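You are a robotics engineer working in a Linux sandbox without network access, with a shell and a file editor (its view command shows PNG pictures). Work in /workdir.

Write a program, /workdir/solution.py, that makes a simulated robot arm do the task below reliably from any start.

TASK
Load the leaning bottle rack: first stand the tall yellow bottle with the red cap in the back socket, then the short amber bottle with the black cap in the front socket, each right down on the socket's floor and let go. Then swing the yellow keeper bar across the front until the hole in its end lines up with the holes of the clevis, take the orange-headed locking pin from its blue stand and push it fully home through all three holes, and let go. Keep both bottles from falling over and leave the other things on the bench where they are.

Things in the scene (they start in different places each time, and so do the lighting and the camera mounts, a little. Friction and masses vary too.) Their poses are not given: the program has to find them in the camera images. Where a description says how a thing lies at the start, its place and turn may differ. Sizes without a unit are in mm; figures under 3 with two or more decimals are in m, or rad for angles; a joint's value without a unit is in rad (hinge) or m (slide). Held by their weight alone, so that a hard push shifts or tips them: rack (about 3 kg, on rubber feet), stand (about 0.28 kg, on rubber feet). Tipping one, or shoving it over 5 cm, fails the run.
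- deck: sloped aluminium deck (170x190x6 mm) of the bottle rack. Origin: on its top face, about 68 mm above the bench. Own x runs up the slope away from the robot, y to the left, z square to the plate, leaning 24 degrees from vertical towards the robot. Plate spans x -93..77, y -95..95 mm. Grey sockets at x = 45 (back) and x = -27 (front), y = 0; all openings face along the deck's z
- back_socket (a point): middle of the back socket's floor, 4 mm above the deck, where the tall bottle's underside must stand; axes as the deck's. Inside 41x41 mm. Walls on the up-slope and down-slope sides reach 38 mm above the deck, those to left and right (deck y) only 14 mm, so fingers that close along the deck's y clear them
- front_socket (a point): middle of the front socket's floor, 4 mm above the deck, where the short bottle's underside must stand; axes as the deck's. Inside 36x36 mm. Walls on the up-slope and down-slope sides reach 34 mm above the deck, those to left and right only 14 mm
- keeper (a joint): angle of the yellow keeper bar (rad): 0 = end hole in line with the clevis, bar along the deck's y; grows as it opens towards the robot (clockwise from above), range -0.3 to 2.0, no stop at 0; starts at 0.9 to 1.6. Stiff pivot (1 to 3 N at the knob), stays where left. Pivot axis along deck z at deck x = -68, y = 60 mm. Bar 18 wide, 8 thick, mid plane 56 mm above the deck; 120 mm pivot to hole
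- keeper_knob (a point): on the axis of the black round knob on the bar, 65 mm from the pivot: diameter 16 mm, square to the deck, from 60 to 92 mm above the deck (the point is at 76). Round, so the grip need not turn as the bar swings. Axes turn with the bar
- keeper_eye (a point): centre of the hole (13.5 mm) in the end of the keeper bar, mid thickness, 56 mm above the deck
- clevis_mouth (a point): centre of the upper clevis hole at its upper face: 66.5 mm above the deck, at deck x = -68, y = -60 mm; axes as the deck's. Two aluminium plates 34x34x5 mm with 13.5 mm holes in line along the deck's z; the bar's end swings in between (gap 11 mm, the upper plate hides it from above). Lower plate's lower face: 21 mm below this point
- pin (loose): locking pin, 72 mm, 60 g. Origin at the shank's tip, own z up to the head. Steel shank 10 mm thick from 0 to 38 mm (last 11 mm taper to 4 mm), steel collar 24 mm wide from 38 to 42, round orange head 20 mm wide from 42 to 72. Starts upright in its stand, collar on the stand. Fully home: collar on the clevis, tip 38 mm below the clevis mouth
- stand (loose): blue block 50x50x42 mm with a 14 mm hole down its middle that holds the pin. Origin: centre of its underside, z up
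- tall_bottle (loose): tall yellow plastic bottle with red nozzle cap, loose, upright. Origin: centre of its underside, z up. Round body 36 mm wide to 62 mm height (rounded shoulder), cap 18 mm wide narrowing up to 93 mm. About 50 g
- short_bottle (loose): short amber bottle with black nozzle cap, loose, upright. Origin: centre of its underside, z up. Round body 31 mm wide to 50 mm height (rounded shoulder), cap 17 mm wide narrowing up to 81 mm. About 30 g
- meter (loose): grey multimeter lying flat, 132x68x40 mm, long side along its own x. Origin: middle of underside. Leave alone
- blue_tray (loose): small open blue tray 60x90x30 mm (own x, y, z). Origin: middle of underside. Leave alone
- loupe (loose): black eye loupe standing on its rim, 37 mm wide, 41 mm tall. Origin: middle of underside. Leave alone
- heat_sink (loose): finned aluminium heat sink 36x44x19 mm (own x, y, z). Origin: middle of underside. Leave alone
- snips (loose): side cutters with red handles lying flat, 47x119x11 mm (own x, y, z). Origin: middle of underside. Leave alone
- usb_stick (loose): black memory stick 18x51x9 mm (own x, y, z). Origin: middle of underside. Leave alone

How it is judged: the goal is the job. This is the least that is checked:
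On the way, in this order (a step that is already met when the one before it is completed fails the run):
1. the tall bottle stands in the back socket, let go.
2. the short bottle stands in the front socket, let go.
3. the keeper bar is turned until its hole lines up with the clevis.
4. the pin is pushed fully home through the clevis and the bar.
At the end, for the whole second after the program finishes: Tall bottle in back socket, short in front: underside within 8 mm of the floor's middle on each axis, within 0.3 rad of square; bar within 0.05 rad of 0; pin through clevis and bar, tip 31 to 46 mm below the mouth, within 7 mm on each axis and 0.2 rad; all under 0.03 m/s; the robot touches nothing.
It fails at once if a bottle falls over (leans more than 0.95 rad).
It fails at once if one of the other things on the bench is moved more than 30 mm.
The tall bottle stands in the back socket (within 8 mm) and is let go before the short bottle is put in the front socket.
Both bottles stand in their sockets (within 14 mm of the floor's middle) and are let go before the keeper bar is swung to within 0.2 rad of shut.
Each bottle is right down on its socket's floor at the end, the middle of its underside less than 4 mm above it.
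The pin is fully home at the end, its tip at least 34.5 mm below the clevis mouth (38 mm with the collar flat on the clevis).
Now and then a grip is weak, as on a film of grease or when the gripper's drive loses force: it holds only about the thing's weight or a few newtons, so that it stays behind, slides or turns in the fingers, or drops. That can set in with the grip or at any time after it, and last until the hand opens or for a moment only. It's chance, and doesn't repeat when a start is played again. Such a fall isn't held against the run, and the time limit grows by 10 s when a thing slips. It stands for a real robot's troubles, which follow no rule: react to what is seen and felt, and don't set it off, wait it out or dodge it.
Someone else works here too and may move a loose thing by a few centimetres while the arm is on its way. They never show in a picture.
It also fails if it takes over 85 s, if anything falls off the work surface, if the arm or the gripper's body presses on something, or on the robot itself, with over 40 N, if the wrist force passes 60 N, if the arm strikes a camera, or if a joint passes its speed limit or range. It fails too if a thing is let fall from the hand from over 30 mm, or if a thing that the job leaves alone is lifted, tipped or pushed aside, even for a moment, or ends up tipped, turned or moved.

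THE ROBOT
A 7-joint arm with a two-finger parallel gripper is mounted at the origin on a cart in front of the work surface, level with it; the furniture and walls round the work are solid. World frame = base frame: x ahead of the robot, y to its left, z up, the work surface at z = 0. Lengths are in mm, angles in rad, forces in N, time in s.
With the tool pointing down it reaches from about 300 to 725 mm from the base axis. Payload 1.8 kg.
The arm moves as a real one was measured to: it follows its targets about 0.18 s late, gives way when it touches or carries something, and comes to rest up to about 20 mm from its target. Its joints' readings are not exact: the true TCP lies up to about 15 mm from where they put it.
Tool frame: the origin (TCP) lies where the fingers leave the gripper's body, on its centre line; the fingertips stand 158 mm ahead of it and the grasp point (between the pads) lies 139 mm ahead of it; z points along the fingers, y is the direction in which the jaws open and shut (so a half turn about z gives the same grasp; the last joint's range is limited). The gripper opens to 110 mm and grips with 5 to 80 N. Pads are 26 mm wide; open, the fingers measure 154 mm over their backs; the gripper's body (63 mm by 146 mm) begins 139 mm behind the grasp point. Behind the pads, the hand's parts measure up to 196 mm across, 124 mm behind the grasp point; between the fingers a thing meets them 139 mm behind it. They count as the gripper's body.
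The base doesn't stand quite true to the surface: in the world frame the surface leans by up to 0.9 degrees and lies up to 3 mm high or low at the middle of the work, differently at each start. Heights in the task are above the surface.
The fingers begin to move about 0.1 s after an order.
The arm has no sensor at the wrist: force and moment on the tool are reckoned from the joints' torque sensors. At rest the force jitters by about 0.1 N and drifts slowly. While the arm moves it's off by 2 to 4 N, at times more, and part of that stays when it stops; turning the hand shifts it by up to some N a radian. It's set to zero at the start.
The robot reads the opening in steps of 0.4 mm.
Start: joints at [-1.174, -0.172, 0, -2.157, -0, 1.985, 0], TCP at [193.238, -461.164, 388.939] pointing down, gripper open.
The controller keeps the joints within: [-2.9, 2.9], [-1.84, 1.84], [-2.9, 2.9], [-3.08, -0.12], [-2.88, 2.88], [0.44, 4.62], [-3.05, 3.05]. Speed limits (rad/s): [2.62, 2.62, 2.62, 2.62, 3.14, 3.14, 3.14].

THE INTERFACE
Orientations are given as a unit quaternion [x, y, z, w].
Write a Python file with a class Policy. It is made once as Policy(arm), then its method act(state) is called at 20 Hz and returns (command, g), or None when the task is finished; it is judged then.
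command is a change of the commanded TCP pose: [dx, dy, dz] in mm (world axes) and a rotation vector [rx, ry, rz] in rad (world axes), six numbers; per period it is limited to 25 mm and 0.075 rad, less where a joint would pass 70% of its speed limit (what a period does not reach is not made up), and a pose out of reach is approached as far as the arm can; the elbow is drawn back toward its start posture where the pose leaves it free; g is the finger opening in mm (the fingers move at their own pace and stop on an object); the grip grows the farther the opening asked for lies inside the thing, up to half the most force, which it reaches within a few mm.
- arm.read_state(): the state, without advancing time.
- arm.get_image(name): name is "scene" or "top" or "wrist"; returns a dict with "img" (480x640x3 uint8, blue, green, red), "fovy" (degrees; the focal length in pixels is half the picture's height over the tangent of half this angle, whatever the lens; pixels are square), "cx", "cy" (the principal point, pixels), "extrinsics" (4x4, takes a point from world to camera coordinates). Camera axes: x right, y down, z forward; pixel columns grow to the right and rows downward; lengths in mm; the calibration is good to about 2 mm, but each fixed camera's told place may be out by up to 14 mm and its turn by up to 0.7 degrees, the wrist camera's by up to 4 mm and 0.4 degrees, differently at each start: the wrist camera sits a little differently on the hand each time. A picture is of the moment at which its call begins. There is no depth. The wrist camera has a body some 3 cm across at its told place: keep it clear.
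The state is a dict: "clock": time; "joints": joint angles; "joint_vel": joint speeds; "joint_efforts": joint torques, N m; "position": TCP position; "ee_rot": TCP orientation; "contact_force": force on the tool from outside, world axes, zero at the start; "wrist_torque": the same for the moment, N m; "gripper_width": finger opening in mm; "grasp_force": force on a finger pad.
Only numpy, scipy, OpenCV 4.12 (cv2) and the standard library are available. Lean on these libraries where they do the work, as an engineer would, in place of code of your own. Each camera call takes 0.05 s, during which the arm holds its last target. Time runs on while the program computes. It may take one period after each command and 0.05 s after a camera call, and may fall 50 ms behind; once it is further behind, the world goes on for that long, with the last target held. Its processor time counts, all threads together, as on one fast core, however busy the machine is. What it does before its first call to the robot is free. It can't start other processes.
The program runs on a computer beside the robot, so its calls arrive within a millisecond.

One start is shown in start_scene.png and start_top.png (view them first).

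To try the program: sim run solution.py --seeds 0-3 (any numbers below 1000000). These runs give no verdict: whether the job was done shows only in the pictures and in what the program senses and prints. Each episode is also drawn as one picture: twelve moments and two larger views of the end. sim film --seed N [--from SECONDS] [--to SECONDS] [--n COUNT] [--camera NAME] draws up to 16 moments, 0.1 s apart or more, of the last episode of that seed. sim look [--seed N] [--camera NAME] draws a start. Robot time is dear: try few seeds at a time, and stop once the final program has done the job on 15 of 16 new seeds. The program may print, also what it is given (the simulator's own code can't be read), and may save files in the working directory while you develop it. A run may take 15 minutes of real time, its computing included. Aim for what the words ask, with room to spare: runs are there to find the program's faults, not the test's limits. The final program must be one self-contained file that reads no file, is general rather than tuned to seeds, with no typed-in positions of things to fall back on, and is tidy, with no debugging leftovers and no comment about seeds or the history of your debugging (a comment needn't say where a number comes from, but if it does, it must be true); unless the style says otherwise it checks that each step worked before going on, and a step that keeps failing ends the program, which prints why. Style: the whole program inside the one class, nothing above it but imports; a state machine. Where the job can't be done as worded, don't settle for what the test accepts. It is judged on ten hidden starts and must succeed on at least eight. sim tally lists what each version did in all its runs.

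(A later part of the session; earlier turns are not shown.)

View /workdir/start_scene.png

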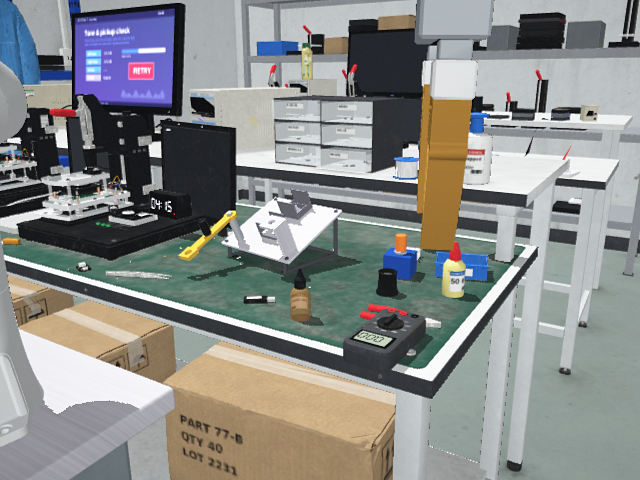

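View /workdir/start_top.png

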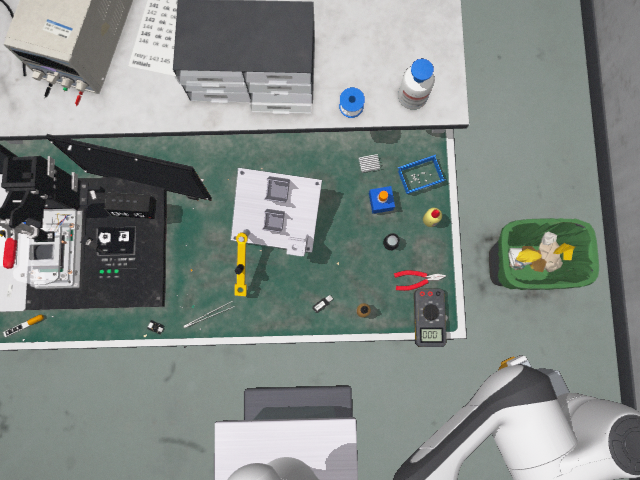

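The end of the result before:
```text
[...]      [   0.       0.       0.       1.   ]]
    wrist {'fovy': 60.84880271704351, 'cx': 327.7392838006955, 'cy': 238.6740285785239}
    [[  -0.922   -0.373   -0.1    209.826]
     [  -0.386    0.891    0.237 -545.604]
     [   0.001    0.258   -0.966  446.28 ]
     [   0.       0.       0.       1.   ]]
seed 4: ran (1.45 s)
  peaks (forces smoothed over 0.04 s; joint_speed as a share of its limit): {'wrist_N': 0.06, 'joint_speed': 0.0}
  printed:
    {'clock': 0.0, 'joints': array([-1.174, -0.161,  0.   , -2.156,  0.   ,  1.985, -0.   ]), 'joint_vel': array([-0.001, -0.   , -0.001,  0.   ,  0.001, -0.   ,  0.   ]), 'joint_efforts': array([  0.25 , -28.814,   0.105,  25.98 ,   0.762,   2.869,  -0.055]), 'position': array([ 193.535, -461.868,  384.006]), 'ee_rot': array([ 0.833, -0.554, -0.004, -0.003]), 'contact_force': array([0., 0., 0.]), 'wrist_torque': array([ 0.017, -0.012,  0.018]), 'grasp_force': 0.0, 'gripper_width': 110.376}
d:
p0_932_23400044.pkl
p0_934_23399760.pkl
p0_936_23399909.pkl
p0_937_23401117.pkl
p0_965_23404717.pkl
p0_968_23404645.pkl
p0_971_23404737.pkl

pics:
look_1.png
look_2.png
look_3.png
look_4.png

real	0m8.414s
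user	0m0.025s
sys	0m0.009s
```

```bash
cd /workdir; ls d pics; cat > v.py <<'E'
import pickle,glob,cv2,numpy as np
fs=sorted(glob.glob('d/p0_*'))
ims=[cv2.resize(pickle.load(open(f,'rb'))['top']['img'][110:370,150:490],None,fx=1.6,fy=1.6,interpolation=cv2.INTER_CUBIC) for f in fs]
while len(ims)%3: ims.append(ims[0]*0)
cv2.imwrite('v.png',np.vstack([np.hstack(ims[i:i+3]) for i in range(0,len(ims),3)]))
from scipy.spatial.transform import Rotation as R
np.set_printoptions(precision=3,suppress=True)
for f in fs[:3]:
    d=pickle.load(open(f,'rb'));T=np.eye(4);T[:3,:3]=R.from_quat(d['st']['ee_rot']).as_matrix();T[:3,3]=d['st']['position']
    print(np.linalg.inv(T)@np.linalg.inv(d['wrist']['extrinsics']))
print(T)
E
python3 v.py
```

View /workdir/v.png

```text
d:
p0_932_23400044.pkl
p0_934_23399760.pkl
p0_936_23399909.pkl
p0_937_23401117.pkl
p0_965_23404717.pkl
p0_968_23404645.pkl
p0_971_23404737.pkl
p0_974_23406085.pkl

pics:
look_1.png
look_2.png
look_3.png
look_4.png
[[ -0.     -0.969  -0.249  82.939]
 [  1.     -0.      0.001  17.367]
 [ -0.001  -0.249   0.969 -63.051]
 [  0.      0.      0.      1.   ]]
[[ -0.     -0.969  -0.249  82.93 ]
 [  1.     -0.      0.001  17.366]
 [ -0.001  -0.249   0.969 -63.063]
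 [  0.      0.      0.      1.   ]]
[[ -0.     -0.969  -0.249  82.938]
 [  1.     -0.      0.001  17.365]
 [ -0.001  -0.249   0.969 -63.059]
 [  0.      0.      0.      1.   ]]
[[   0.386   -0.922   -0.004  193.534]
 [  -0.922   -0.386    0.009 -461.868]
 [  -0.009   -0.      -1.     383.999]
 [   0.       0.       0.       1.   ]]
```

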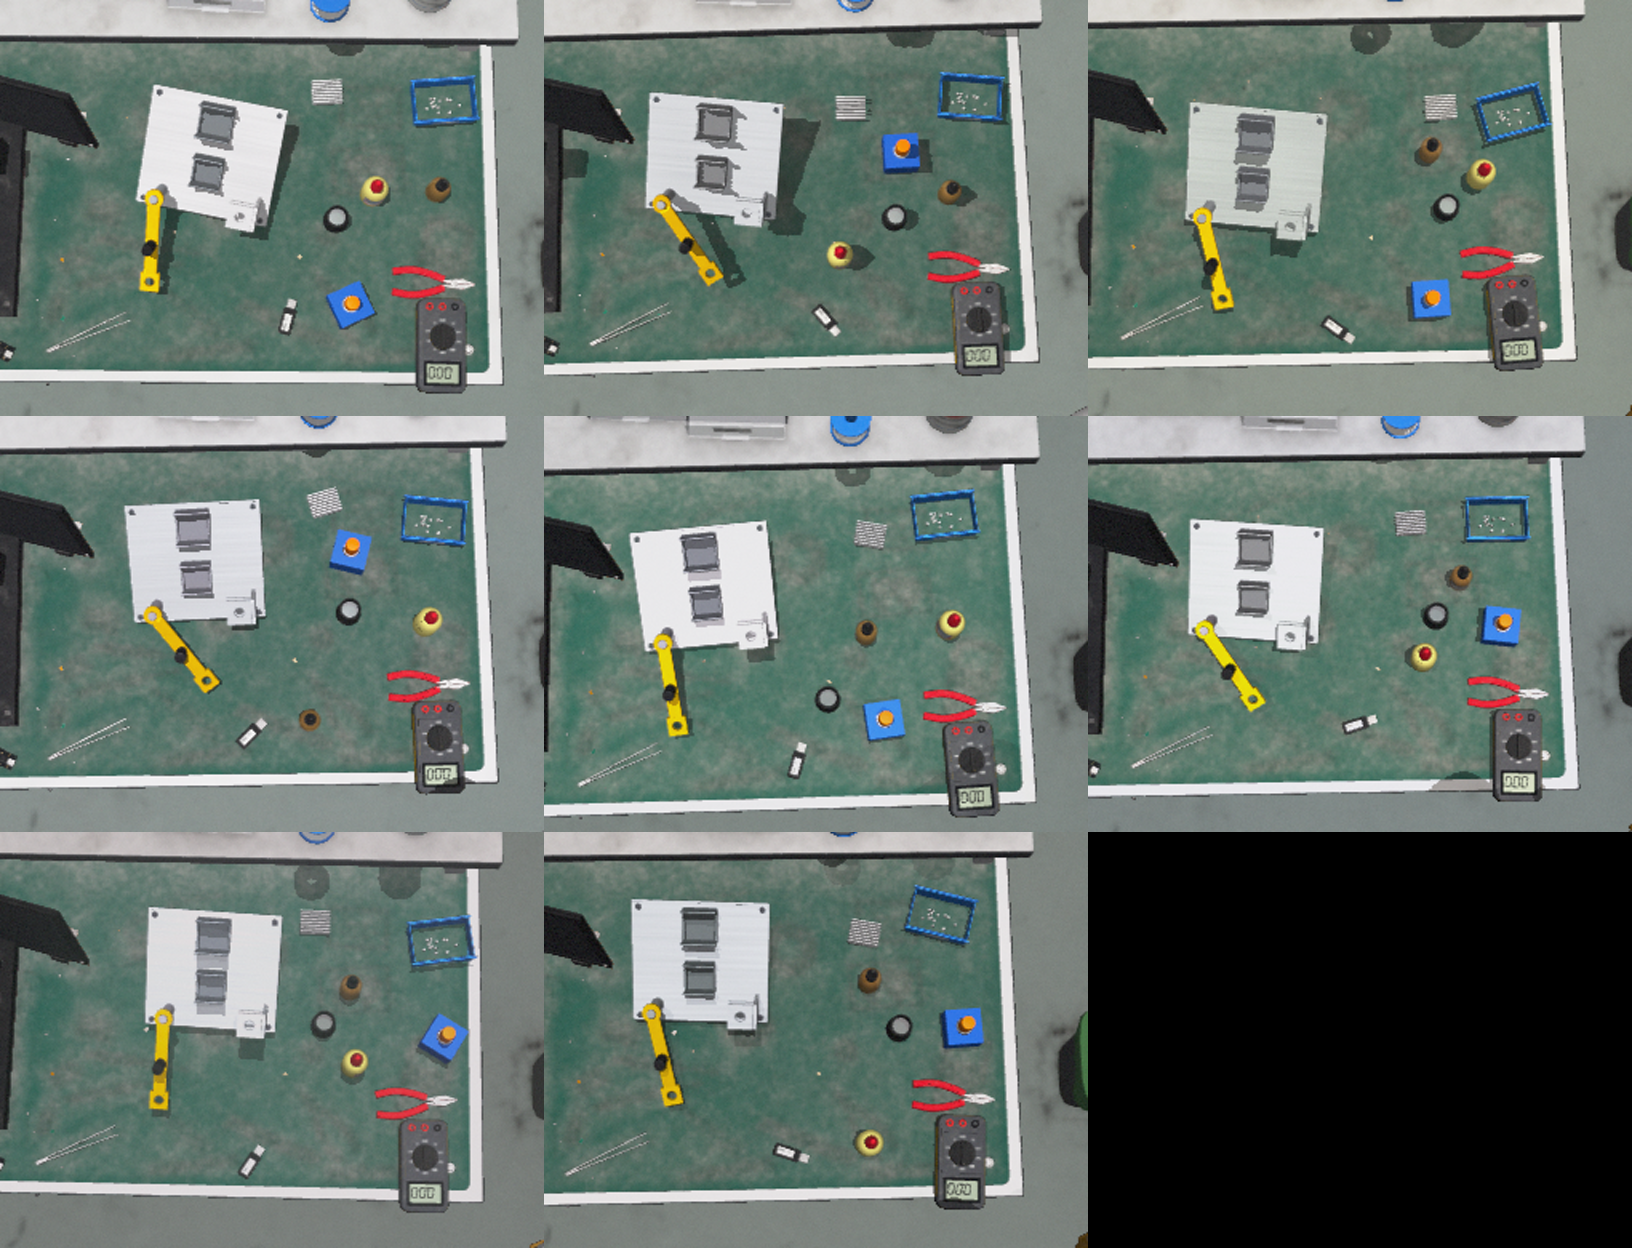

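```bash
cd /workdir; cat > v.py <<'E'
import pickle,glob,cv2,numpy as np
np.set_printoptions(precision=1,suppress=True,linewidth=200)
fs=sorted(glob.glob('d/p0_*'))
def bp(c,uv,z):
    f=240/np.tan(np.radians(c['fovy'])/2);T=np.linalg.inv(c['extrinsics'])
    r=T[:3,:3]@[(uv[0]-c['cx'])/f,(uv[1]-c['cy'])/f,1];return T[:3,3]+r*(z-T[2,3])/r[2]
ims=[]
for f in fs:
    c=pickle.load(open(f,'rb'))['top']
    # rectified plan view
    F=240/np.tan(np.radians(c['fovy'])/2)
    X,Y=np.meshgrid(np.arange(800,280,-1.),np.arange(250,-500,-1.),indexing='ij')
    P=np.stack([X,Y,X*0+20,X*0+1],-1)@c['extrinsics'].T
    im=cv2.remap(c['img'],(P[...,0]/P[...,2]*F+c['cx']).astype('f'),(P[...,1]/P[...,2]*F+c['cy']).astype('f'),cv2.INTER_CUBIC)
    for x in range(300,800,100): cv2.putText(im,str(x),(0,800-x),0,.4,(0,255,255)); cv2.line(im,(0,800-x),(750,800-x),(90,90,90))
    for y in range(-400,250,100): cv2.putText(im,str(y),(250-y,10),0,.4,(0,255,255)); cv2.line(im,(250-y,0),(250-y,520),(90,90,90))
    ims.append(im)
cv2.imwrite('v.png',np.vstack([np.hstack(ims[i:i+2]) for i in (0,2)]))
d=pickle.load(open(fs[0],'rb'))
cv2.imwrite('v2.png',np.hstack([cv2.resize(d['scene']['img'][160:340,170:480],None,fx=4,fy=4,interpolation=cv2.INTER_CUBIC)]))
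for f in fs:
    d=pickle.load(open(f,'rb'));print(np.linalg.inv(d['top']['extrinsics'])[:3,3],f)
E
python3 v.py
```

View /workdir/v.png

View /workdir/v2.png

```text
[ 355.8 -100.  1390.3] d/p0_932_23400044.pkl
[ 334.9 -122.1 1413.2] d/p0_934_23399760.pkl
[ 362.4  -94.9 1379. ] d/p0_936_23399909.pkl
[ 332.  -113.4 1402.2] d/p0_937_23401117.pkl
[ 361.2  -95.4 1374.4] d/p0_965_23404717.pkl
[ 326.5 -118.3 1401.3] d/p0_968_23404645.pkl
[ 345.4 -120.7 1413.4] d/p0_971_23404737.pkl
[ 335.  -108.1 1375.4] d/p0_974_23406085.pkl
```

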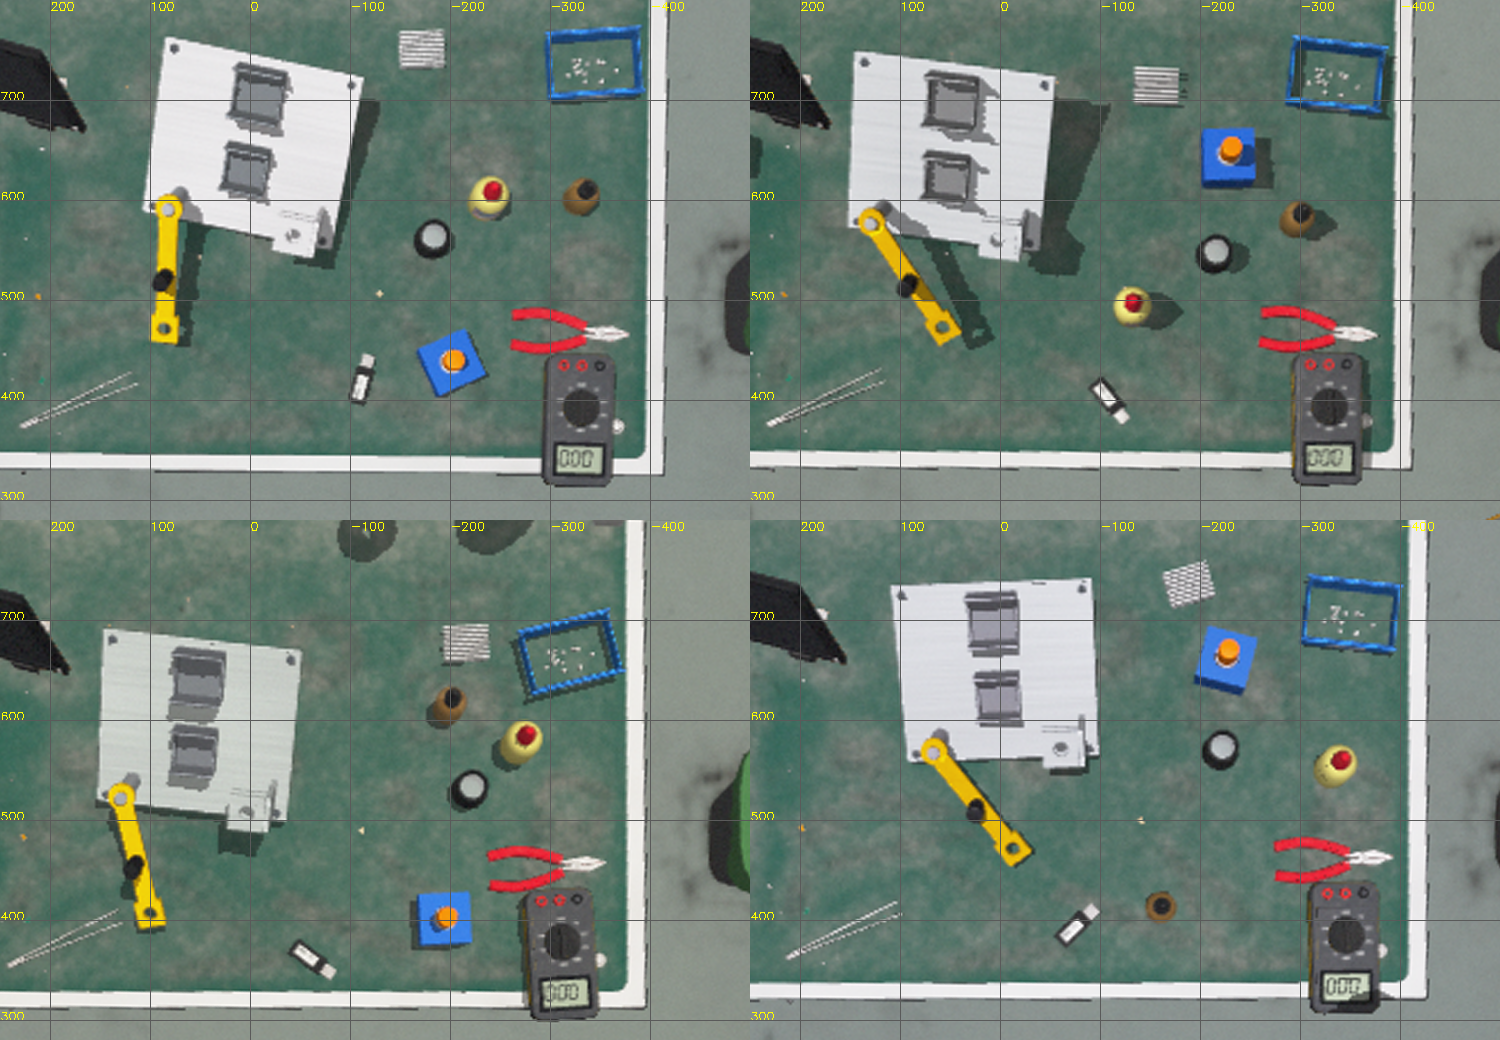

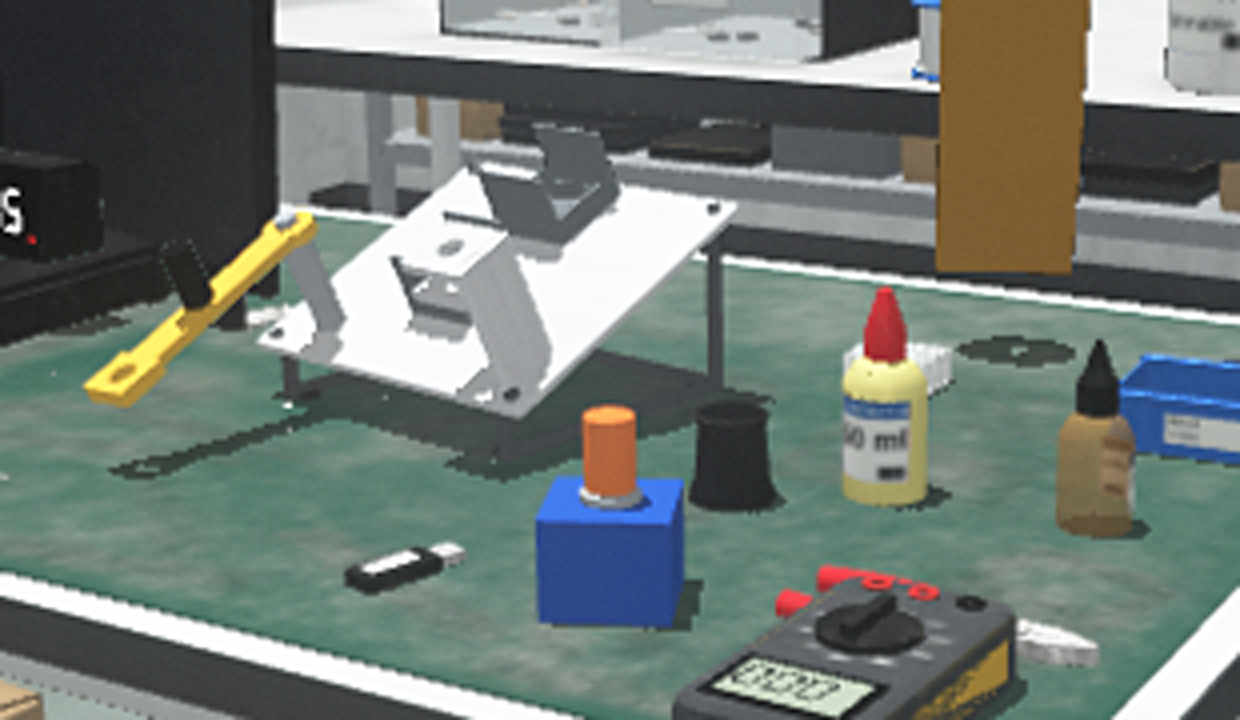

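```bash
cd /workdir; cat > probe1.py <<'E'
import numpy as np, cv2, pickle
from scipy.spatial.transform import Rotation as R
class Policy:
    def __init__(s, arm):
        s.arm=arm; s.gen=None; s.log=[]; s.pics=[]; s.g=110
    def act(s, st):
        s.st=st
        if s.gen is None:
            s.p=np.array([193.238,-461.164,388.939]); s.R=R.from_euler('z',-1.174)*R.from_euler('x',np.pi); s.gen=s.run()
        try: c=next(s.gen)
        except StopIteration:
            pickle.dump((s.log,s.pics),open('/workdir/d/p1.pkl','wb')); return None
        s.log.append((st,s.p.copy(),s.R.as_quat(),s.g))
        return c,s.g
    def move(s,gp,Rt,T):
        p1=np.array(gp)-Rt.apply([0,0,139]);p0=s.p.copy();R0=s.R;rv=(Rt*R0.inv()).as_rotvec();n=int(T*20)
        for i in range(1,n+1):
            u=i/n;u=u*u*(3-2*u);p=p0+(p1-p0)*u;Rn=R.from_rotvec(rv*u)*R0
            c=np.r_[p-s.p,(Rn*s.R.inv()).as_rotvec()];s.p=p;s.R=Rn;yield c
    def wait(s,T):
        for i in range(int(T*20)): yield np.zeros(6)
    def pic(s,n):
        s.pics.append((n,s.arm.read_state(),s.arm.get_image('wrist')))
    def run(s):
        D=lambda y:R.from_euler('z',y)*R.from_euler('x',np.pi)
        yield from s.move([595,-236,170],D(-.3),2); yield from s.wait(1); s.pic('tall170')
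        yield from s.move([595,-236,125],D(-.3),.7); yield from s.wait(1); s.pic('tall125')
        for d in ([1,0,0],[1,0,0],[1,0,0],[-3,0,0],[0,1,0],[0,1,0],[0,1,0],[0,-3,0],[0,0,2],[0,0,2]):
            s.p=s.p+d; yield np.r_[d,0,0,0]; yield from s.wait(.55)
        s.g=60
        yield from s.move([598,-325,125],D(-.3),1); yield from s.wait(.7); s.pic('short')
        yield from s.move([437,-198,125],D(-.3),1.2); yield from s.wait(.7); s.pic('pin')
        Rd=R.from_euler('z',-.19)*R.from_euler('y',-np.radians(24));o=np.array([654,-6,68])
        Rt=Rd*R.from_euler('x',np.pi);s.g=36
        yield from s.move([437,-198,220],D(-.3),.7)
        yield from s.move(o+Rd.apply([0,0,180]),Rt,1.6); yield from s.wait(.7); s.pic('rack')
        yield from s.move(o+Rd.apply([45,0,100]),Rt,1); yield from s.wait(.7); s.pic('back')
        s.g=20
        yield from s.move(o+Rd.apply([-68,-60,130]),Rt,1); yield from s.wait(.7); s.pic('clevis')
        s.g=0
        yield from s.move(o+Rd.apply([-120,50,140]),Rt,1); yield from s.wait(.7); s.pic('knob')
E
sim run probe1.py --seeds 0; cat > v.py <<'E'
import pickle,cv2,numpy as np
from scipy.spatial.transform import Rotation as R
np.set_printoptions(precision=2,suppress=True,linewidth=200)
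log,pics=pickle.load(open('d/p1.pkl','rb'))
ims=[p[2]['img'] for p in pics]
cv2.imwrite('v.png',np.vstack([np.hstack(ims[i:i+2]) for i in (0,2)]))
cv2.imwrite('v2.png',np.vstack([np.hstack(ims[i:i+2]) for i in (4,6)]))
for i,(st,p,q,g) in enumerate(log):
    if i%3==0: print(round(st['clock'],2),p,st['position']-p,np.degrees((R.from_quat(st['ee_rot'])*R.from_quat(q).inv()).as_rotvec()),st['contact_force'],g,round(st['gripper_width'],1))
E
python3 v.py
```

View /workdir/v.png

View /workdir/v2.png

```text
seed 0: ran (24.1 s)
  peaks (forces smoothed over 0.04 s; joint_speed as a share of its limit): {'wrist_N': 1.63, 'joint_speed': 0.37}
seed 0 drawn, picture: /workdir/pics/film_9_0.png
1 run
0.0 [ 193.98 -460.75  388.79] [-0.44 -1.12 -4.8 ] [ 0.5   0.21 -0.09] [0. 0. 0.] 110 110.4
0.15 [ 204.49 -454.86  386.7 ] [-10.93  -7.    -2.71] [ 0.5   0.22 -1.4 ] [-0.16 -0.1   0.05] 110 110.0
0.3 [ 225.84 -442.89  382.45] [-29.03 -17.56   1.5 ] [ 0.48  0.27 -3.66] [-2.63 -2.8   0.19] 110 110.0
0.45 [ 256.01 -425.98  376.45] [-44.57 -26.86   5.8 ] [ 0.58  0.52 -5.55] [-2.91 -1.46 -0.98] 110 110.0
0.6 [ 292.96 -405.27  369.1 ] [-54.94 -32.5    8.8 ] [ 0.62  0.91 -6.68] [-1.9  -0.86 -1.04] 110 110.0
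0.75 [ 334.66 -381.91  360.8 ] [-61.49 -35.73  10.67] [ 0.46  1.01 -7.42] [-2.5   0.67 -0.93] 110 110.0
0.9 [ 379.07 -357.02  351.96] [-66.16 -36.91  11.65] [ 0.26  0.99 -7.86] [-2.49  0.65 -1.12] 110 110.0
1.05 [ 424.15 -331.75  342.99] [-70.36 -34.93  10.03] [ 0.02  0.91 -7.98] [-3.57  0.13 -1.64] 110 110.0
1.2 [ 467.88 -307.24  334.29] [-72.26 -30.75   8.59] [ 0.08  0.73 -7.89] [-3.47  0.87 -1.41] 110 110.0
1.35 [ 508.22 -284.64  326.27] [-69.75 -26.11   8.76] [ 0.45  0.37 -7.63] [-5.32 -0.99 -0.88] 110 110.0
1.5 [ 543.14 -265.07  319.32] [-64.01 -21.69   8.28] [ 0.52  0.33 -6.79] [-5.55  1.38 -0.86] 110 110.0
1.65 [ 570.59 -249.68  313.86] [-54.26 -16.6    6.05] [ 0.48  0.29 -5.6 ] [-3.72  0.67 -2.4 ] 110 110.0
1.8 [ 588.56 -239.61  310.28] [-39.88 -10.11   2.09] [ 0.41  0.07 -4.17] [-5.76 -1.68 -0.94] 110 110.0
1.95 [ 595. -236.  309.] [-21.09  -1.6   -3.14] [ 0.41 -0.25 -2.43] [-5.53  0.72 -1.63] 110 110.0
2.1 [ 595. -236.  309.] [-5.36  5.37 -7.62] [ 0.54 -0.56 -1.1 ] [-7.35 -0.57 -2.44] 110 110.0
2.25 [ 595. -236.  309.] [-0.3   5.39 -9.34] [ 0.53 -0.66 -0.87] [-8.01 -0.07 -1.83] 110 110.0
2.4 [ 595. -236.  309.] [-0.31  2.29 -8.85] [ 0.25 -0.67 -0.85] [-8.01 -0.38 -2.63] 110 110.0
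2.55 [ 595. -236.  309.] [-0.38  0.56 -8.6 ] [-0.01 -0.63 -0.82] [-7.14 -1.   -1.94] 110 110.0
2.7 [ 595. -236.  309.] [-0.21  0.43 -8.83] [-0.23 -0.54 -0.76] [-6.69 -0.89 -2.09] 110 110.0
2.85 [ 595. -236.  309.] [-0.05  0.46 -9.09] [-0.43 -0.44 -0.69] [-6.87 -1.3  -1.83] 110 110.0
3.0 [ 595.   -236.    308.34] [-0.02  0.1  -8.62] [-0.62 -0.36 -0.64] [-6.15 -0.66 -1.71] 110 110.0
3.2 [ 595.   -236.    300.08] [-0.03 -0.29 -0.56] [-0.75 -0.29 -0.61] [-5.47 -0.95 -2.02] 110 110.0
3.35 [ 595.  -236.   286.5] [-0.16 -0.44 12.02] [-0.75 -0.19 -0.61] [-5.99 -1.27 -0.82] 110 110.0
3.5 [ 595.   -236.    272.92] [-0.57 -0.36 19.13] [-0.58  0.37 -0.61] [-8.19  0.17  0.57] 110 110.0
3.65 [ 595.   -236.    264.66] [-0.41 -0.35 14.37] [-0.37  0.86 -0.59] [-7.26 -1.22 -1.6 ] 110 110.0
3.8 [ 595. -236.  264.] [ 0.09 -0.49  0.86] [-0.25  1.05 -0.58] [-7.34 -1.93 -0.84] 110 110.0
3.95 [ 595. -236.  264.] [ 0.35 -0.64 -6.44] [-0.14  1.23 -0.57] [-8.07 -1.12 -0.72] 110 110.0
4.1 [ 595. -236.  264.] [ 0.53 -0.69 -7.02] [-0.13  1.21 -0.57] [-8.2  -0.45 -0.17] 110 110.0
4.25 [ 595. -236.  264.] [ 0.66 -0.61 -7.16] [-0.13  1.19 -0.57] [-7.57 -0.39  0.03] 110 110.0
4.4 [ 595. -236.  264.] [ 0.7  -0.57 -7.32] [-0.13  1.2  -0.57] [-7.9  -0.55 -0.6 ] 110 110.0
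4.55 [ 595. -236.  264.] [ 0.71 -0.59 -7.46] [-0.13  1.2  -0.57] [-7.72 -0.59 -0.25] 110 110.0
4.7 [ 595. -236.  264.] [ 0.72 -0.62 -7.58] [-0.14  1.21 -0.57] [-7.98 -0.53 -0.19] 110 110.0
4.9 [ 596. -236.  264.] [-0.26 -0.62 -7.73] [-0.14  1.22 -0.57] [-7.99 -0.65 -0.43] 110 110.0
5.05 [ 596. -236.  264.] [-0.15 -0.43 -7.79] [-0.15  1.21 -0.57] [-8.04 -0.72 -0.42] 110 110.0
5.2 [ 596. -236.  264.] [-0.08 -0.29 -7.88] [-0.15  1.22 -0.57] [-8.37 -1.07 -0.31] 110 110.0
5.35 [ 596. -236.  264.] [-0.07 -0.29 -7.96] [-0.15  1.22 -0.57] [-8.24 -0.94 -0.28] 110 110.0
5.5 [ 597. -236.  264.] [-1.07 -0.33 -8.03] [-0.16  1.22 -0.57] [-8.23 -1.14 -0.34] 110 110.0
5.65 [ 597. -236.  264.] [-0.98 -0.17 -8.08] [-0.16  1.22 -0.58] [-8.38 -1.14 -0.32] 110 110.0
5.8 [ 597. -236.  264.] [-0.9   0.01 -8.14] [-0.17  1.23 -0.57] [-8.14 -1.19 -0.47] 110 110.0
5.95 [ 597. -236.  264.] [-0.89  0.02 -8.19] [-0.17  1.23 -0.57] [-7.92 -1.3  -0.56] 110 110.0
6.1 [ 598. -236.  264.] [-1.9  -0.04 -8.24] [-0.17  1.23 -0.57] [-8.   -0.95 -0.71] 110 110.0
6.25 [ 598. -236.  264.] [-1.82  0.12 -8.27] [-0.18  1.23 -0.58] [-7.76 -1.18 -0.83] 110 110.0
6.4 [ 598. -236.  264.] [-1.74  0.31 -8.31] [-0.18  1.23 -0.57] [-7.52 -1.04 -0.74] 110 110.0
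6.55 [ 598. -236.  264.] [-1.73  0.32 -8.34] [-0.18  1.23 -0.57] [-7.61 -1.04 -0.71] 110 110.0
6.7 [ 595. -236.  264.] [ 1.24  0.24 -8.37] [-0.18  1.24 -0.58] [-7.51 -0.68 -0.66] 110 110.0
6.85 [ 595. -236.  264.] [ 1.   -0.36 -8.41] [-0.17  1.24 -0.57] [-7.97 -0.5  -1.23] 110 110.0
7.0 [ 595. -236.  264.] [ 0.77 -0.91 -8.43] [-0.17  1.24 -0.58] [-8.31 -0.23 -0.91] 110 110.0
7.15 [ 595. -236.  264.] [ 0.77 -0.91 -8.46] [-0.17  1.24 -0.58] [-8.35 -0.32 -0.8 ] 110 110.0
7.3 [ 595. -235.  264.] [ 0.84 -1.72 -8.48] [-0.17  1.25 -0.57] [-7.91 -0.45 -1.11] 110 110.0
7.45 [ 595. -235.  264.] [ 1.06 -1.15 -8.49] [-0.16  1.25 -0.55] [-7.48 -1.15 -1.5 ] 110 110.0
7.6 [ 595. -235.  264.] [ 1.22 -0.72 -8.51] [-0.17  1.25 -0.53] [-6.8  -0.54 -1.32] 110 110.0
7.75 [ 595. -235.  264.] [ 1.21 -0.74 -8.53] [-0.17  1.26 -0.56] [-6.64 -0.34 -1.51] 110 110.0
7.9 [ 595. -234.  264.] [ 1.17 -1.84 -8.54] [-0.17  1.26 -0.57] [-6.49 -0.3  -1.32] 110 110.0
8.05 [ 595. -234.  264.] [ 1.35 -1.37 -8.55] [-0.17  1.26 -0.55] [-6.25 -0.14 -1.07] 110 110.0
8.2 [ 595. -234.  264.] [ 1.54 -0.9  -8.56] [-0.17  1.26 -0.52] [-6.27 -0.31 -0.92] 110 110.0
8.35 [ 595. -234.  264.] [ 1.55 -0.86 -8.58] [-0.17  1.26 -0.54] [-6.55 -0.61 -0.65] 110 110.0
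8.5 [ 595. -233.  264.] [ 1.5  -1.96 -8.59] [-0.18  1.26 -0.56] [-6.49 -0.56 -0.6 ] 110 110.0
8.65 [ 595. -233.  264.] [ 1.68 -1.5  -8.6 ] [-0.17  1.26 -0.54] [-6.8  -0.81 -0.6 ] 110 110.0
8.8 [ 595. -233.  264.] [ 1.87 -1.03 -8.6 ] [-0.17  1.26 -0.51] [-6.66 -0.74 -0.74] 110 110.0
8.95 [ 595. -233.  264.] [ 1.87 -1.   -8.61] [-0.17  1.27 -0.52] [-6.95 -0.81 -0.63] 110 110.0
9.1 [ 595. -236.  264.] [ 1.81  1.82 -8.61] [-0.18  1.27 -0.55] [-7.1  -0.88 -0.85] 110 110.0
9.25 [ 595. -236.  264.] [ 1.22  0.28 -8.62] [-0.2   1.27 -0.55] [-7.24 -1.09  0.18] 110 110.0
9.4 [ 595. -236.  264.] [ 0.75 -0.9  -8.63] [-0.21  1.28 -0.57] [-6.59 -0.67 -0.15] 110 110.0
9.55 [ 595. -236.  264.] [ 0.74 -0.93 -8.64] [-0.2   1.28 -0.58] [-6.71 -0.75 -0.25] 110 110.0
9.7 [ 595. -236.  266.] [  0.79  -0.82 -10.64] [-0.19  1.27 -0.58] [-6.85 -1.23 -0.2 ] 110 110.0
9.85 [ 595. -236.  266.] [  0.82  -0.74 -10.64] [-0.18  1.27 -0.57] [-6.72 -1.33  0.03] 110 110.0
10.0 [ 595. -236.  266.] [  0.82  -0.73 -10.64] [-0.18  1.27 -0.57] [-6.81 -1.52  0.03] 110 110.0
10.15 [ 595. -236.  266.] [  0.81  -0.75 -10.65] [-0.18  1.27 -0.57] [-6.76 -1.34  0.12] 110 110.0
10.3 [ 595. -236.  268.] [  0.81  -0.75 -12.64] [-0.18  1.27 -0.57] [-6.72 -1.45  0.06] 110 110.0
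10.45 [ 595. -236.  268.] [  0.89  -0.78 -11.97] [-0.2   1.21 -0.57] [-6.89 -0.78 -0.21] 110 110.0
10.6 [ 595. -236.  268.] [  0.97  -0.82 -11.19] [-0.23  1.15 -0.57] [-7.   -0.73 -0.11] 110 110.0
10.75 [ 595. -236.  268.] [  1.    -0.82 -10.99] [-0.24  1.13 -0.58] [-6.86 -0.86  0.01] 110 110.0
10.9 [ 595.18 -241.41  267.76] [  0.81   4.57 -10.75] [-0.24  1.13 -0.57] [-6.8  -0.73  0.12] 60 110.0
11.05 [ 595.65 -255.22  267.14] [ -0.14  17.15 -10.12] [-0.25  1.14 -0.54] [-6.47 -0.46 -0.62] 60 68.8
11.2 [ 596.28 -273.85  266.3 ] [-2.51 28.93 -8.04] [-0.42  1.04 -0.46] [-7.84 -0.17 -2.43] 60 60.5
11.35 [ 596.94 -293.67  265.41] [-5.01 34.66 -4.08] [-0.69  0.66 -0.41] [-8.95  0.99 -1.42] 60 60.1
11.5 [ 597.53 -311.09  264.62] [-6.15 32.07 -2.14] [-0.91  0.16 -0.44] [-7.6  -0.48 -0.93] 60 60.1
11.65 [ 597.92 -322.51  264.11] [-6.01 22.71 -3.3 ] [-1.1  -0.21 -0.51] [-7.17 -1.35 -0.14] 60 60.1
11.8 [ 598. -325.  264.] [-5.17  9.23 -5.72] [-1.13 -0.25 -0.57] [-5.71 -0.89 -1.56] 60 60.1
11.95 [ 598. -325.  264.] [-3.59  1.3  -7.39] [-1.13 -0.23 -0.61] [-5.01 -1.15 -1.45] 60 60.1
12.1 [ 598. -325.  264.] [-2.23  0.23 -7.81] [-1.13 -0.22 -0.62] [-6.1  -1.38 -1.82] 60 60.1
12.25 [ 598. -325.  264.] [-2.01  0.11 -7.35] [-1.13 -0.21 -0.62] [-6.27 -0.65 -1.73] 60 60.1
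12.4 [ 598. -325.  264.] [-1.92  0.06 -7.11] [-1.13 -0.22 -0.62] [-6.94 -0.7  -1.52] 60 60.1
12.6 [ 594.83 -322.5   264.  ] [ 1.24 -2.42 -7.11] [-1.13 -0.22 -0.62] [-6.39 -0.54 -1.57] 60 60.1
12.75 [ 579.95 -310.76  264.  ] [ 16.15 -14.12  -7.12] [-1.13 -0.22 -0.61] [-6.61 -0.42 -1.46] 60 60.1
12.9 [ 556.26 -292.07  264.  ] [ 38.16 -30.51  -8.91] [-0.93  0.03 -0.51] [-5.71 -2.65 -0.77] 60 60.1
13.05 [ 527.54 -269.42  264.  ] [ 54.31 -42.49 -13.13] [-0.26  0.94 -0.23] [-4.96 -2.07 -0.84] 60 60.1
13.2 [ 497.56 -245.77  264.  ] [ 62.87 -48.12 -14.04] [0.06 1.23 0.28] [-6.41 -2.73 -0.79] 60 60.1
13.35 [ 470.1  -224.11  264.  ] [ 62.18 -46.49 -12.15] [0.29 1.4  0.89] [-7.07 -1.33  0.  ] 60 60.1
13.5 [ 448.93 -207.41  264.  ] [ 52.65 -38.57  -9.9 ] [0.45 1.57 1.07] [-7.18 -0.25  0.33] 60 60.1
13.65 [ 437.82 -198.64  264.  ] [ 35.37 -25.53  -8.52] [0.51 1.71 1.13] [-8.3  -2.53 -2.24] 60 60.1
13.8 [ 437. -198.  264.] [ 14.77 -10.9   -7.58] [0.48 1.74 1.16] [-6.91 -0.44  0.08] 60 60.1
13.95 [ 437. -198.  264.] [ 3.97 -4.58 -6.39] [0.38 1.6  1.16] [-10.15  -0.31  -0.16] 60 60.1
14.1 [ 437. -198.  264.] [ 1.94 -3.65 -6.  ] [0.31 1.47 1.16] [-8.3  -0.1  -0.31] 60 60.1
14.25 [ 437. -198.  264.] [ 2.01 -3.68 -6.07] [0.29 1.42 1.16] [-8.23 -0.07 -0.21] 60 60.1
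14.4 [ 437. -198.  264.] [ 2.05 -3.7  -6.06] [0.28 1.41 1.16] [-8.34 -0.31 -0.26] 60 60.1
14.6 [ 437.   -198.    275.22] [  2.05  -3.7  -17.28] [0.28 1.41 1.16] [-8.45 -0.43 -0.28] 36 60.1
14.75 [ 437.   -198.    301.39] [  2.19  -3.76 -42.48] [0.23 1.31 1.16] [-8.47 -0.78 -1.77] 36 37.8
14.9 [ 437.  -198.   331.3] [  3.25  -4.29 -61.6 ] [-0.06  0.73  1.15] [-6.93 -1.6  -2.55] 36 35.9
15.05 [ 437.   -198.    353.74] [  3.95  -4.72 -57.04] [-0.14  0.66  1.13] [-7.79 -2.74 -0.31] 36 35.9
15.2 [ 437.26 -197.38  359.  ] [  3.73  -5.46 -29.56] [-0.36  0.34  1.08] [-6.65 -2.08  1.36] 36 35.9
15.35 [ 440.85 -188.7   359.02] [ -0.95 -13.64  -8.65] [-0.45  0.68  0.81] [-7.42 -1.72 -0.89] 36 35.9
15.5 [ 447.98 -171.45  359.05] [ -7.22 -28.08  -4.86] [-0.09  2.18  0.4 ] [-8.91 -2.94 -1.74] 36 35.9
15.65 [ 457.78 -147.79  359.1 ] [-11.64 -40.23  -5.23] [0.72 4.48 0.01] [-6.38 -2.25 -2.05] 36 35.9
15.8 [ 469.34 -119.84  359.15] [-10.74 -47.59  -6.41] [ 1.05  5.72 -0.21] [-8.08 -1.86 -2.13] 36 35.9
15.95 [481.79 -89.75 359.21] [ -9.44 -49.98  -7.77] [ 1.11  6.28 -0.29] [-7.72 -1.82 -1.25] 36 35.9
16.1 [494.24 -59.66 359.27] [ -9.13 -48.92  -7.9 ] [ 1.01  6.37 -0.31] [-7.95 -1.86 -2.14] 36 35.9
16.25 [505.81 -31.71 359.32] [ -8.87 -44.75  -7.33] [ 1.02  6.01 -0.29] [-7.94 -2.75 -0.45] 36 35.9
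16.4 [515.6   -8.04 359.37] [ -8.09 -37.28  -6.75] [ 1.37  5.27 -0.23] [-7.62 -2.23 -3.68] 36 35.9
16.55 [522.74   9.2  359.4 ] [ -7.55 -27.82  -5.21] [ 1.25  4.27 -0.07] [-6.5  -0.4  -2.81] 36 35.9
16.7 [526.33  17.88 359.42] [ -5.65 -15.95  -3.4 ] [0.78 2.96 0.18] [-8.68 -0.7  -3.2 ] 36 35.9
16.85 [526.59  18.5  359.42] [-1.84 -3.73 -3.03] [0.39 1.67 0.52] [-7.   -1.12 -2.49] 36 35.9
17.0 [526.59  18.5  359.42] [-0.33  0.15 -4.13] [0.26 1.33 0.68] [-6.39 -3.83 -3.44] 36 35.9
17.15 [526.59  18.5  359.42] [-0.06 -0.28 -4.72] [0.15 1.33 0.69] [-6.83 -3.1  -2.63] 36 35.9
17.3 [526.59  18.5  359.42] [-0.05 -0.91 -4.52] [0.11 1.31 0.67] [-6.72 -3.14 -3.22] 36 35.9
17.45 [526.59  18.5  359.42] [-0.05 -0.97 -4.27] [0.09 1.27 0.66] [-7.04 -3.93 -3.4 ] 36 35.9
17.65 [530.98  17.66 356.09] [-4.45  0.04 -0.8 ] [0.09 1.25 0.67] [-7.39 -4.26 -4.27] 36 35.9
17.8 [542.21  15.5  347.59] [-15.11   1.89   6.91] [0.02 1.19 0.66] [-8.1  -2.62 -3.25] 36 35.9
17.95 [557.34  12.59 336.13] [-26.95   3.21  13.29] [-0.14  0.93  0.63] [-6.95 -2.07 -2.08] 36 35.9
18.1 [573.45   9.49 323.92] [-34.56   3.55  15.68] [-0.26  0.82  0.59] [-7.79 -1.98 -2.01] 36 35.9
18.25 [587.61   6.77 313.2 ] [-34.51   2.99  14.49] [-0.25  0.83  0.58] [-8.41 -2.54 -3.69] 36 35.9
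18.4 [596.88   4.98 306.17] [-27.71   1.48   8.82] [-0.14  0.94  0.59] [-6.83 -2.86 -3.06] 36 35.9
18.55 [598.91   4.6  304.64] [-15.84  -0.66  -0.92] [0.02 1.11 0.61] [-7.   -1.52 -2.59] 36 35.9
18.7 [598.91   4.6  304.64] [-7.26 -1.76 -7.94] [0.16 1.28 0.64] [-7.5  -1.97 -4.33] 36 35.9
18.85 [598.91   4.6  304.64] [-4.42 -1.47 -9.28] [0.21 1.3  0.68] [-7.56 -2.09 -4.21] 36 35.9
19.0 [598.91   4.6  304.64] [-3.69 -0.8  -8.3 ] [0.18 1.19 0.73] [-6.82 -3.11 -4.09] 36 35.9
19.15 [598.91   4.6  304.64] [-3.5  -0.61 -8.07] [0.15 1.16 0.75] [-6.22 -3.03 -4.04] 36 35.9
19.35 [595.42   3.56 304.12] [-0.01  0.23 -7.6 ] [0.11 1.16 0.73] [-6.77 -2.8  -4.49] 20 35.9
19.5 [579.43  -1.2  301.74] [15.98  4.71 -5.25] [0.08 1.17 0.7 ] [-6.48 -2.3  -4.31] 20 22.7
19.65 [555.02  -8.47 298.11] [38.83  9.65 -3.12] [0.08 1.18 0.5 ] [-5.29 -0.34 -1.48] 20 20.0
19.8 [527.25 -16.74 293.98] [54.7  12.06 -4.79] [0.09 1.19 0.03] [-5.14 -1.64 -2.95] 20 20.0
19.95 [501.15 -24.51 290.09] [57.77 11.77 -6.81] [-0.04  1.33 -0.4 ] [-7.14 -1.84 -3.21] 20 20.0
20.1 [481.8  -30.27 287.21] [49.22  8.93 -7.46] [-0.13  1.5  -0.5 ] [-6.69 -1.87 -3.21] 20 20.0
20.25 [474.22 -32.52 286.09] [30.59  3.73 -8.16] [-0.21  1.59 -0.57] [-7.02 -2.21 -4.56] 20 20.0
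20.4 [474.22 -32.52 286.09] [12.07 -0.37 -8.75] [-0.27  1.59 -0.63] [-6.96 -3.05 -2.61] 20 20.0
20.55 [474.22 -32.52 286.09] [ 4.76 -0.64 -7.9 ] [-0.29  1.48 -0.66] [-4.87 -2.6  -3.98] 20 20.0
20.7 [474.22 -32.52 286.09] [ 4.03 -0.59 -7.4 ] [-0.28  1.39 -0.67] [-4.6  -1.81 -4.2 ] 20 20.0
20.85 [474.22 -32.52 286.09] [ 4.08 -0.6  -7.35] [-0.26  1.37 -0.67] [-4.69 -1.74 -3.8 ] 20 20.0
21.0 [474.01 -31.67 286.  ] [ 4.3  -1.46 -7.26] [-0.25  1.37 -0.66] [-4.83 -1.7  -3.83] 0 20.0
21.2 [471.12 -20.28 284.84] [  7.18 -12.86  -6.1 ] [-0.25  1.37 -0.66] [-4.86 -1.69 -3.76] 0 11.0
21.35 [465.81   0.65 282.7 ] [ 12.08 -30.97  -4.75] [-0.31  1.42 -0.32] [-6.03 -3.07 -2.  ] 0 0.4
21.5 [459.29  26.36 280.08] [ 16.48 -41.93  -4.81] [-0.21  1.57  0.3 ] [-5.84 -2.48 -3.94] 0 0.4
21.65 [452.77  52.06 277.46] [ 18.16 -41.52  -5.28] [0.15 1.68 0.42] [-6.82 -2.05 -3.5 ] 0 0.4
21.8 [447.46  72.99 275.32] [ 16.6  -33.12  -5.62] [0.3  1.6  0.54] [-6.23 -1.33 -2.75] 0 0.4
21.95 [444.57  84.38 274.16] [ 12.36 -19.07  -6.42] [0.4  1.42 0.66] [-7.69 -0.96 -4.19] 0 0.4
22.1 [444.35  85.24 274.07] [ 7.32 -3.07 -7.7 ] [0.45 1.27 0.76] [-7.51 -1.59 -3.26] 0 0.4
22.25 [444.35  85.24 274.07] [ 5.39  1.98 -8.19] [0.44 1.21 0.81] [-7.32 -1.48 -4.06] 0 0.4
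22.4 [444.35  85.24 274.07] [ 5.32  2.01 -8.23] [0.39 1.2  0.82] [-7.03 -1.55 -3.84] 0 0.4
22.55 [444.35  85.24 274.07] [ 5.38  1.65 -8.22] [0.32 1.17 0.79] [-6.73 -1.75 -4.14] 0 0.4
22.7 [444.35  85.24 274.07] [ 5.55  0.73 -8.15] [0.24 1.14 0.74] [-6.58 -2.11 -4.72] 0 0.4
```

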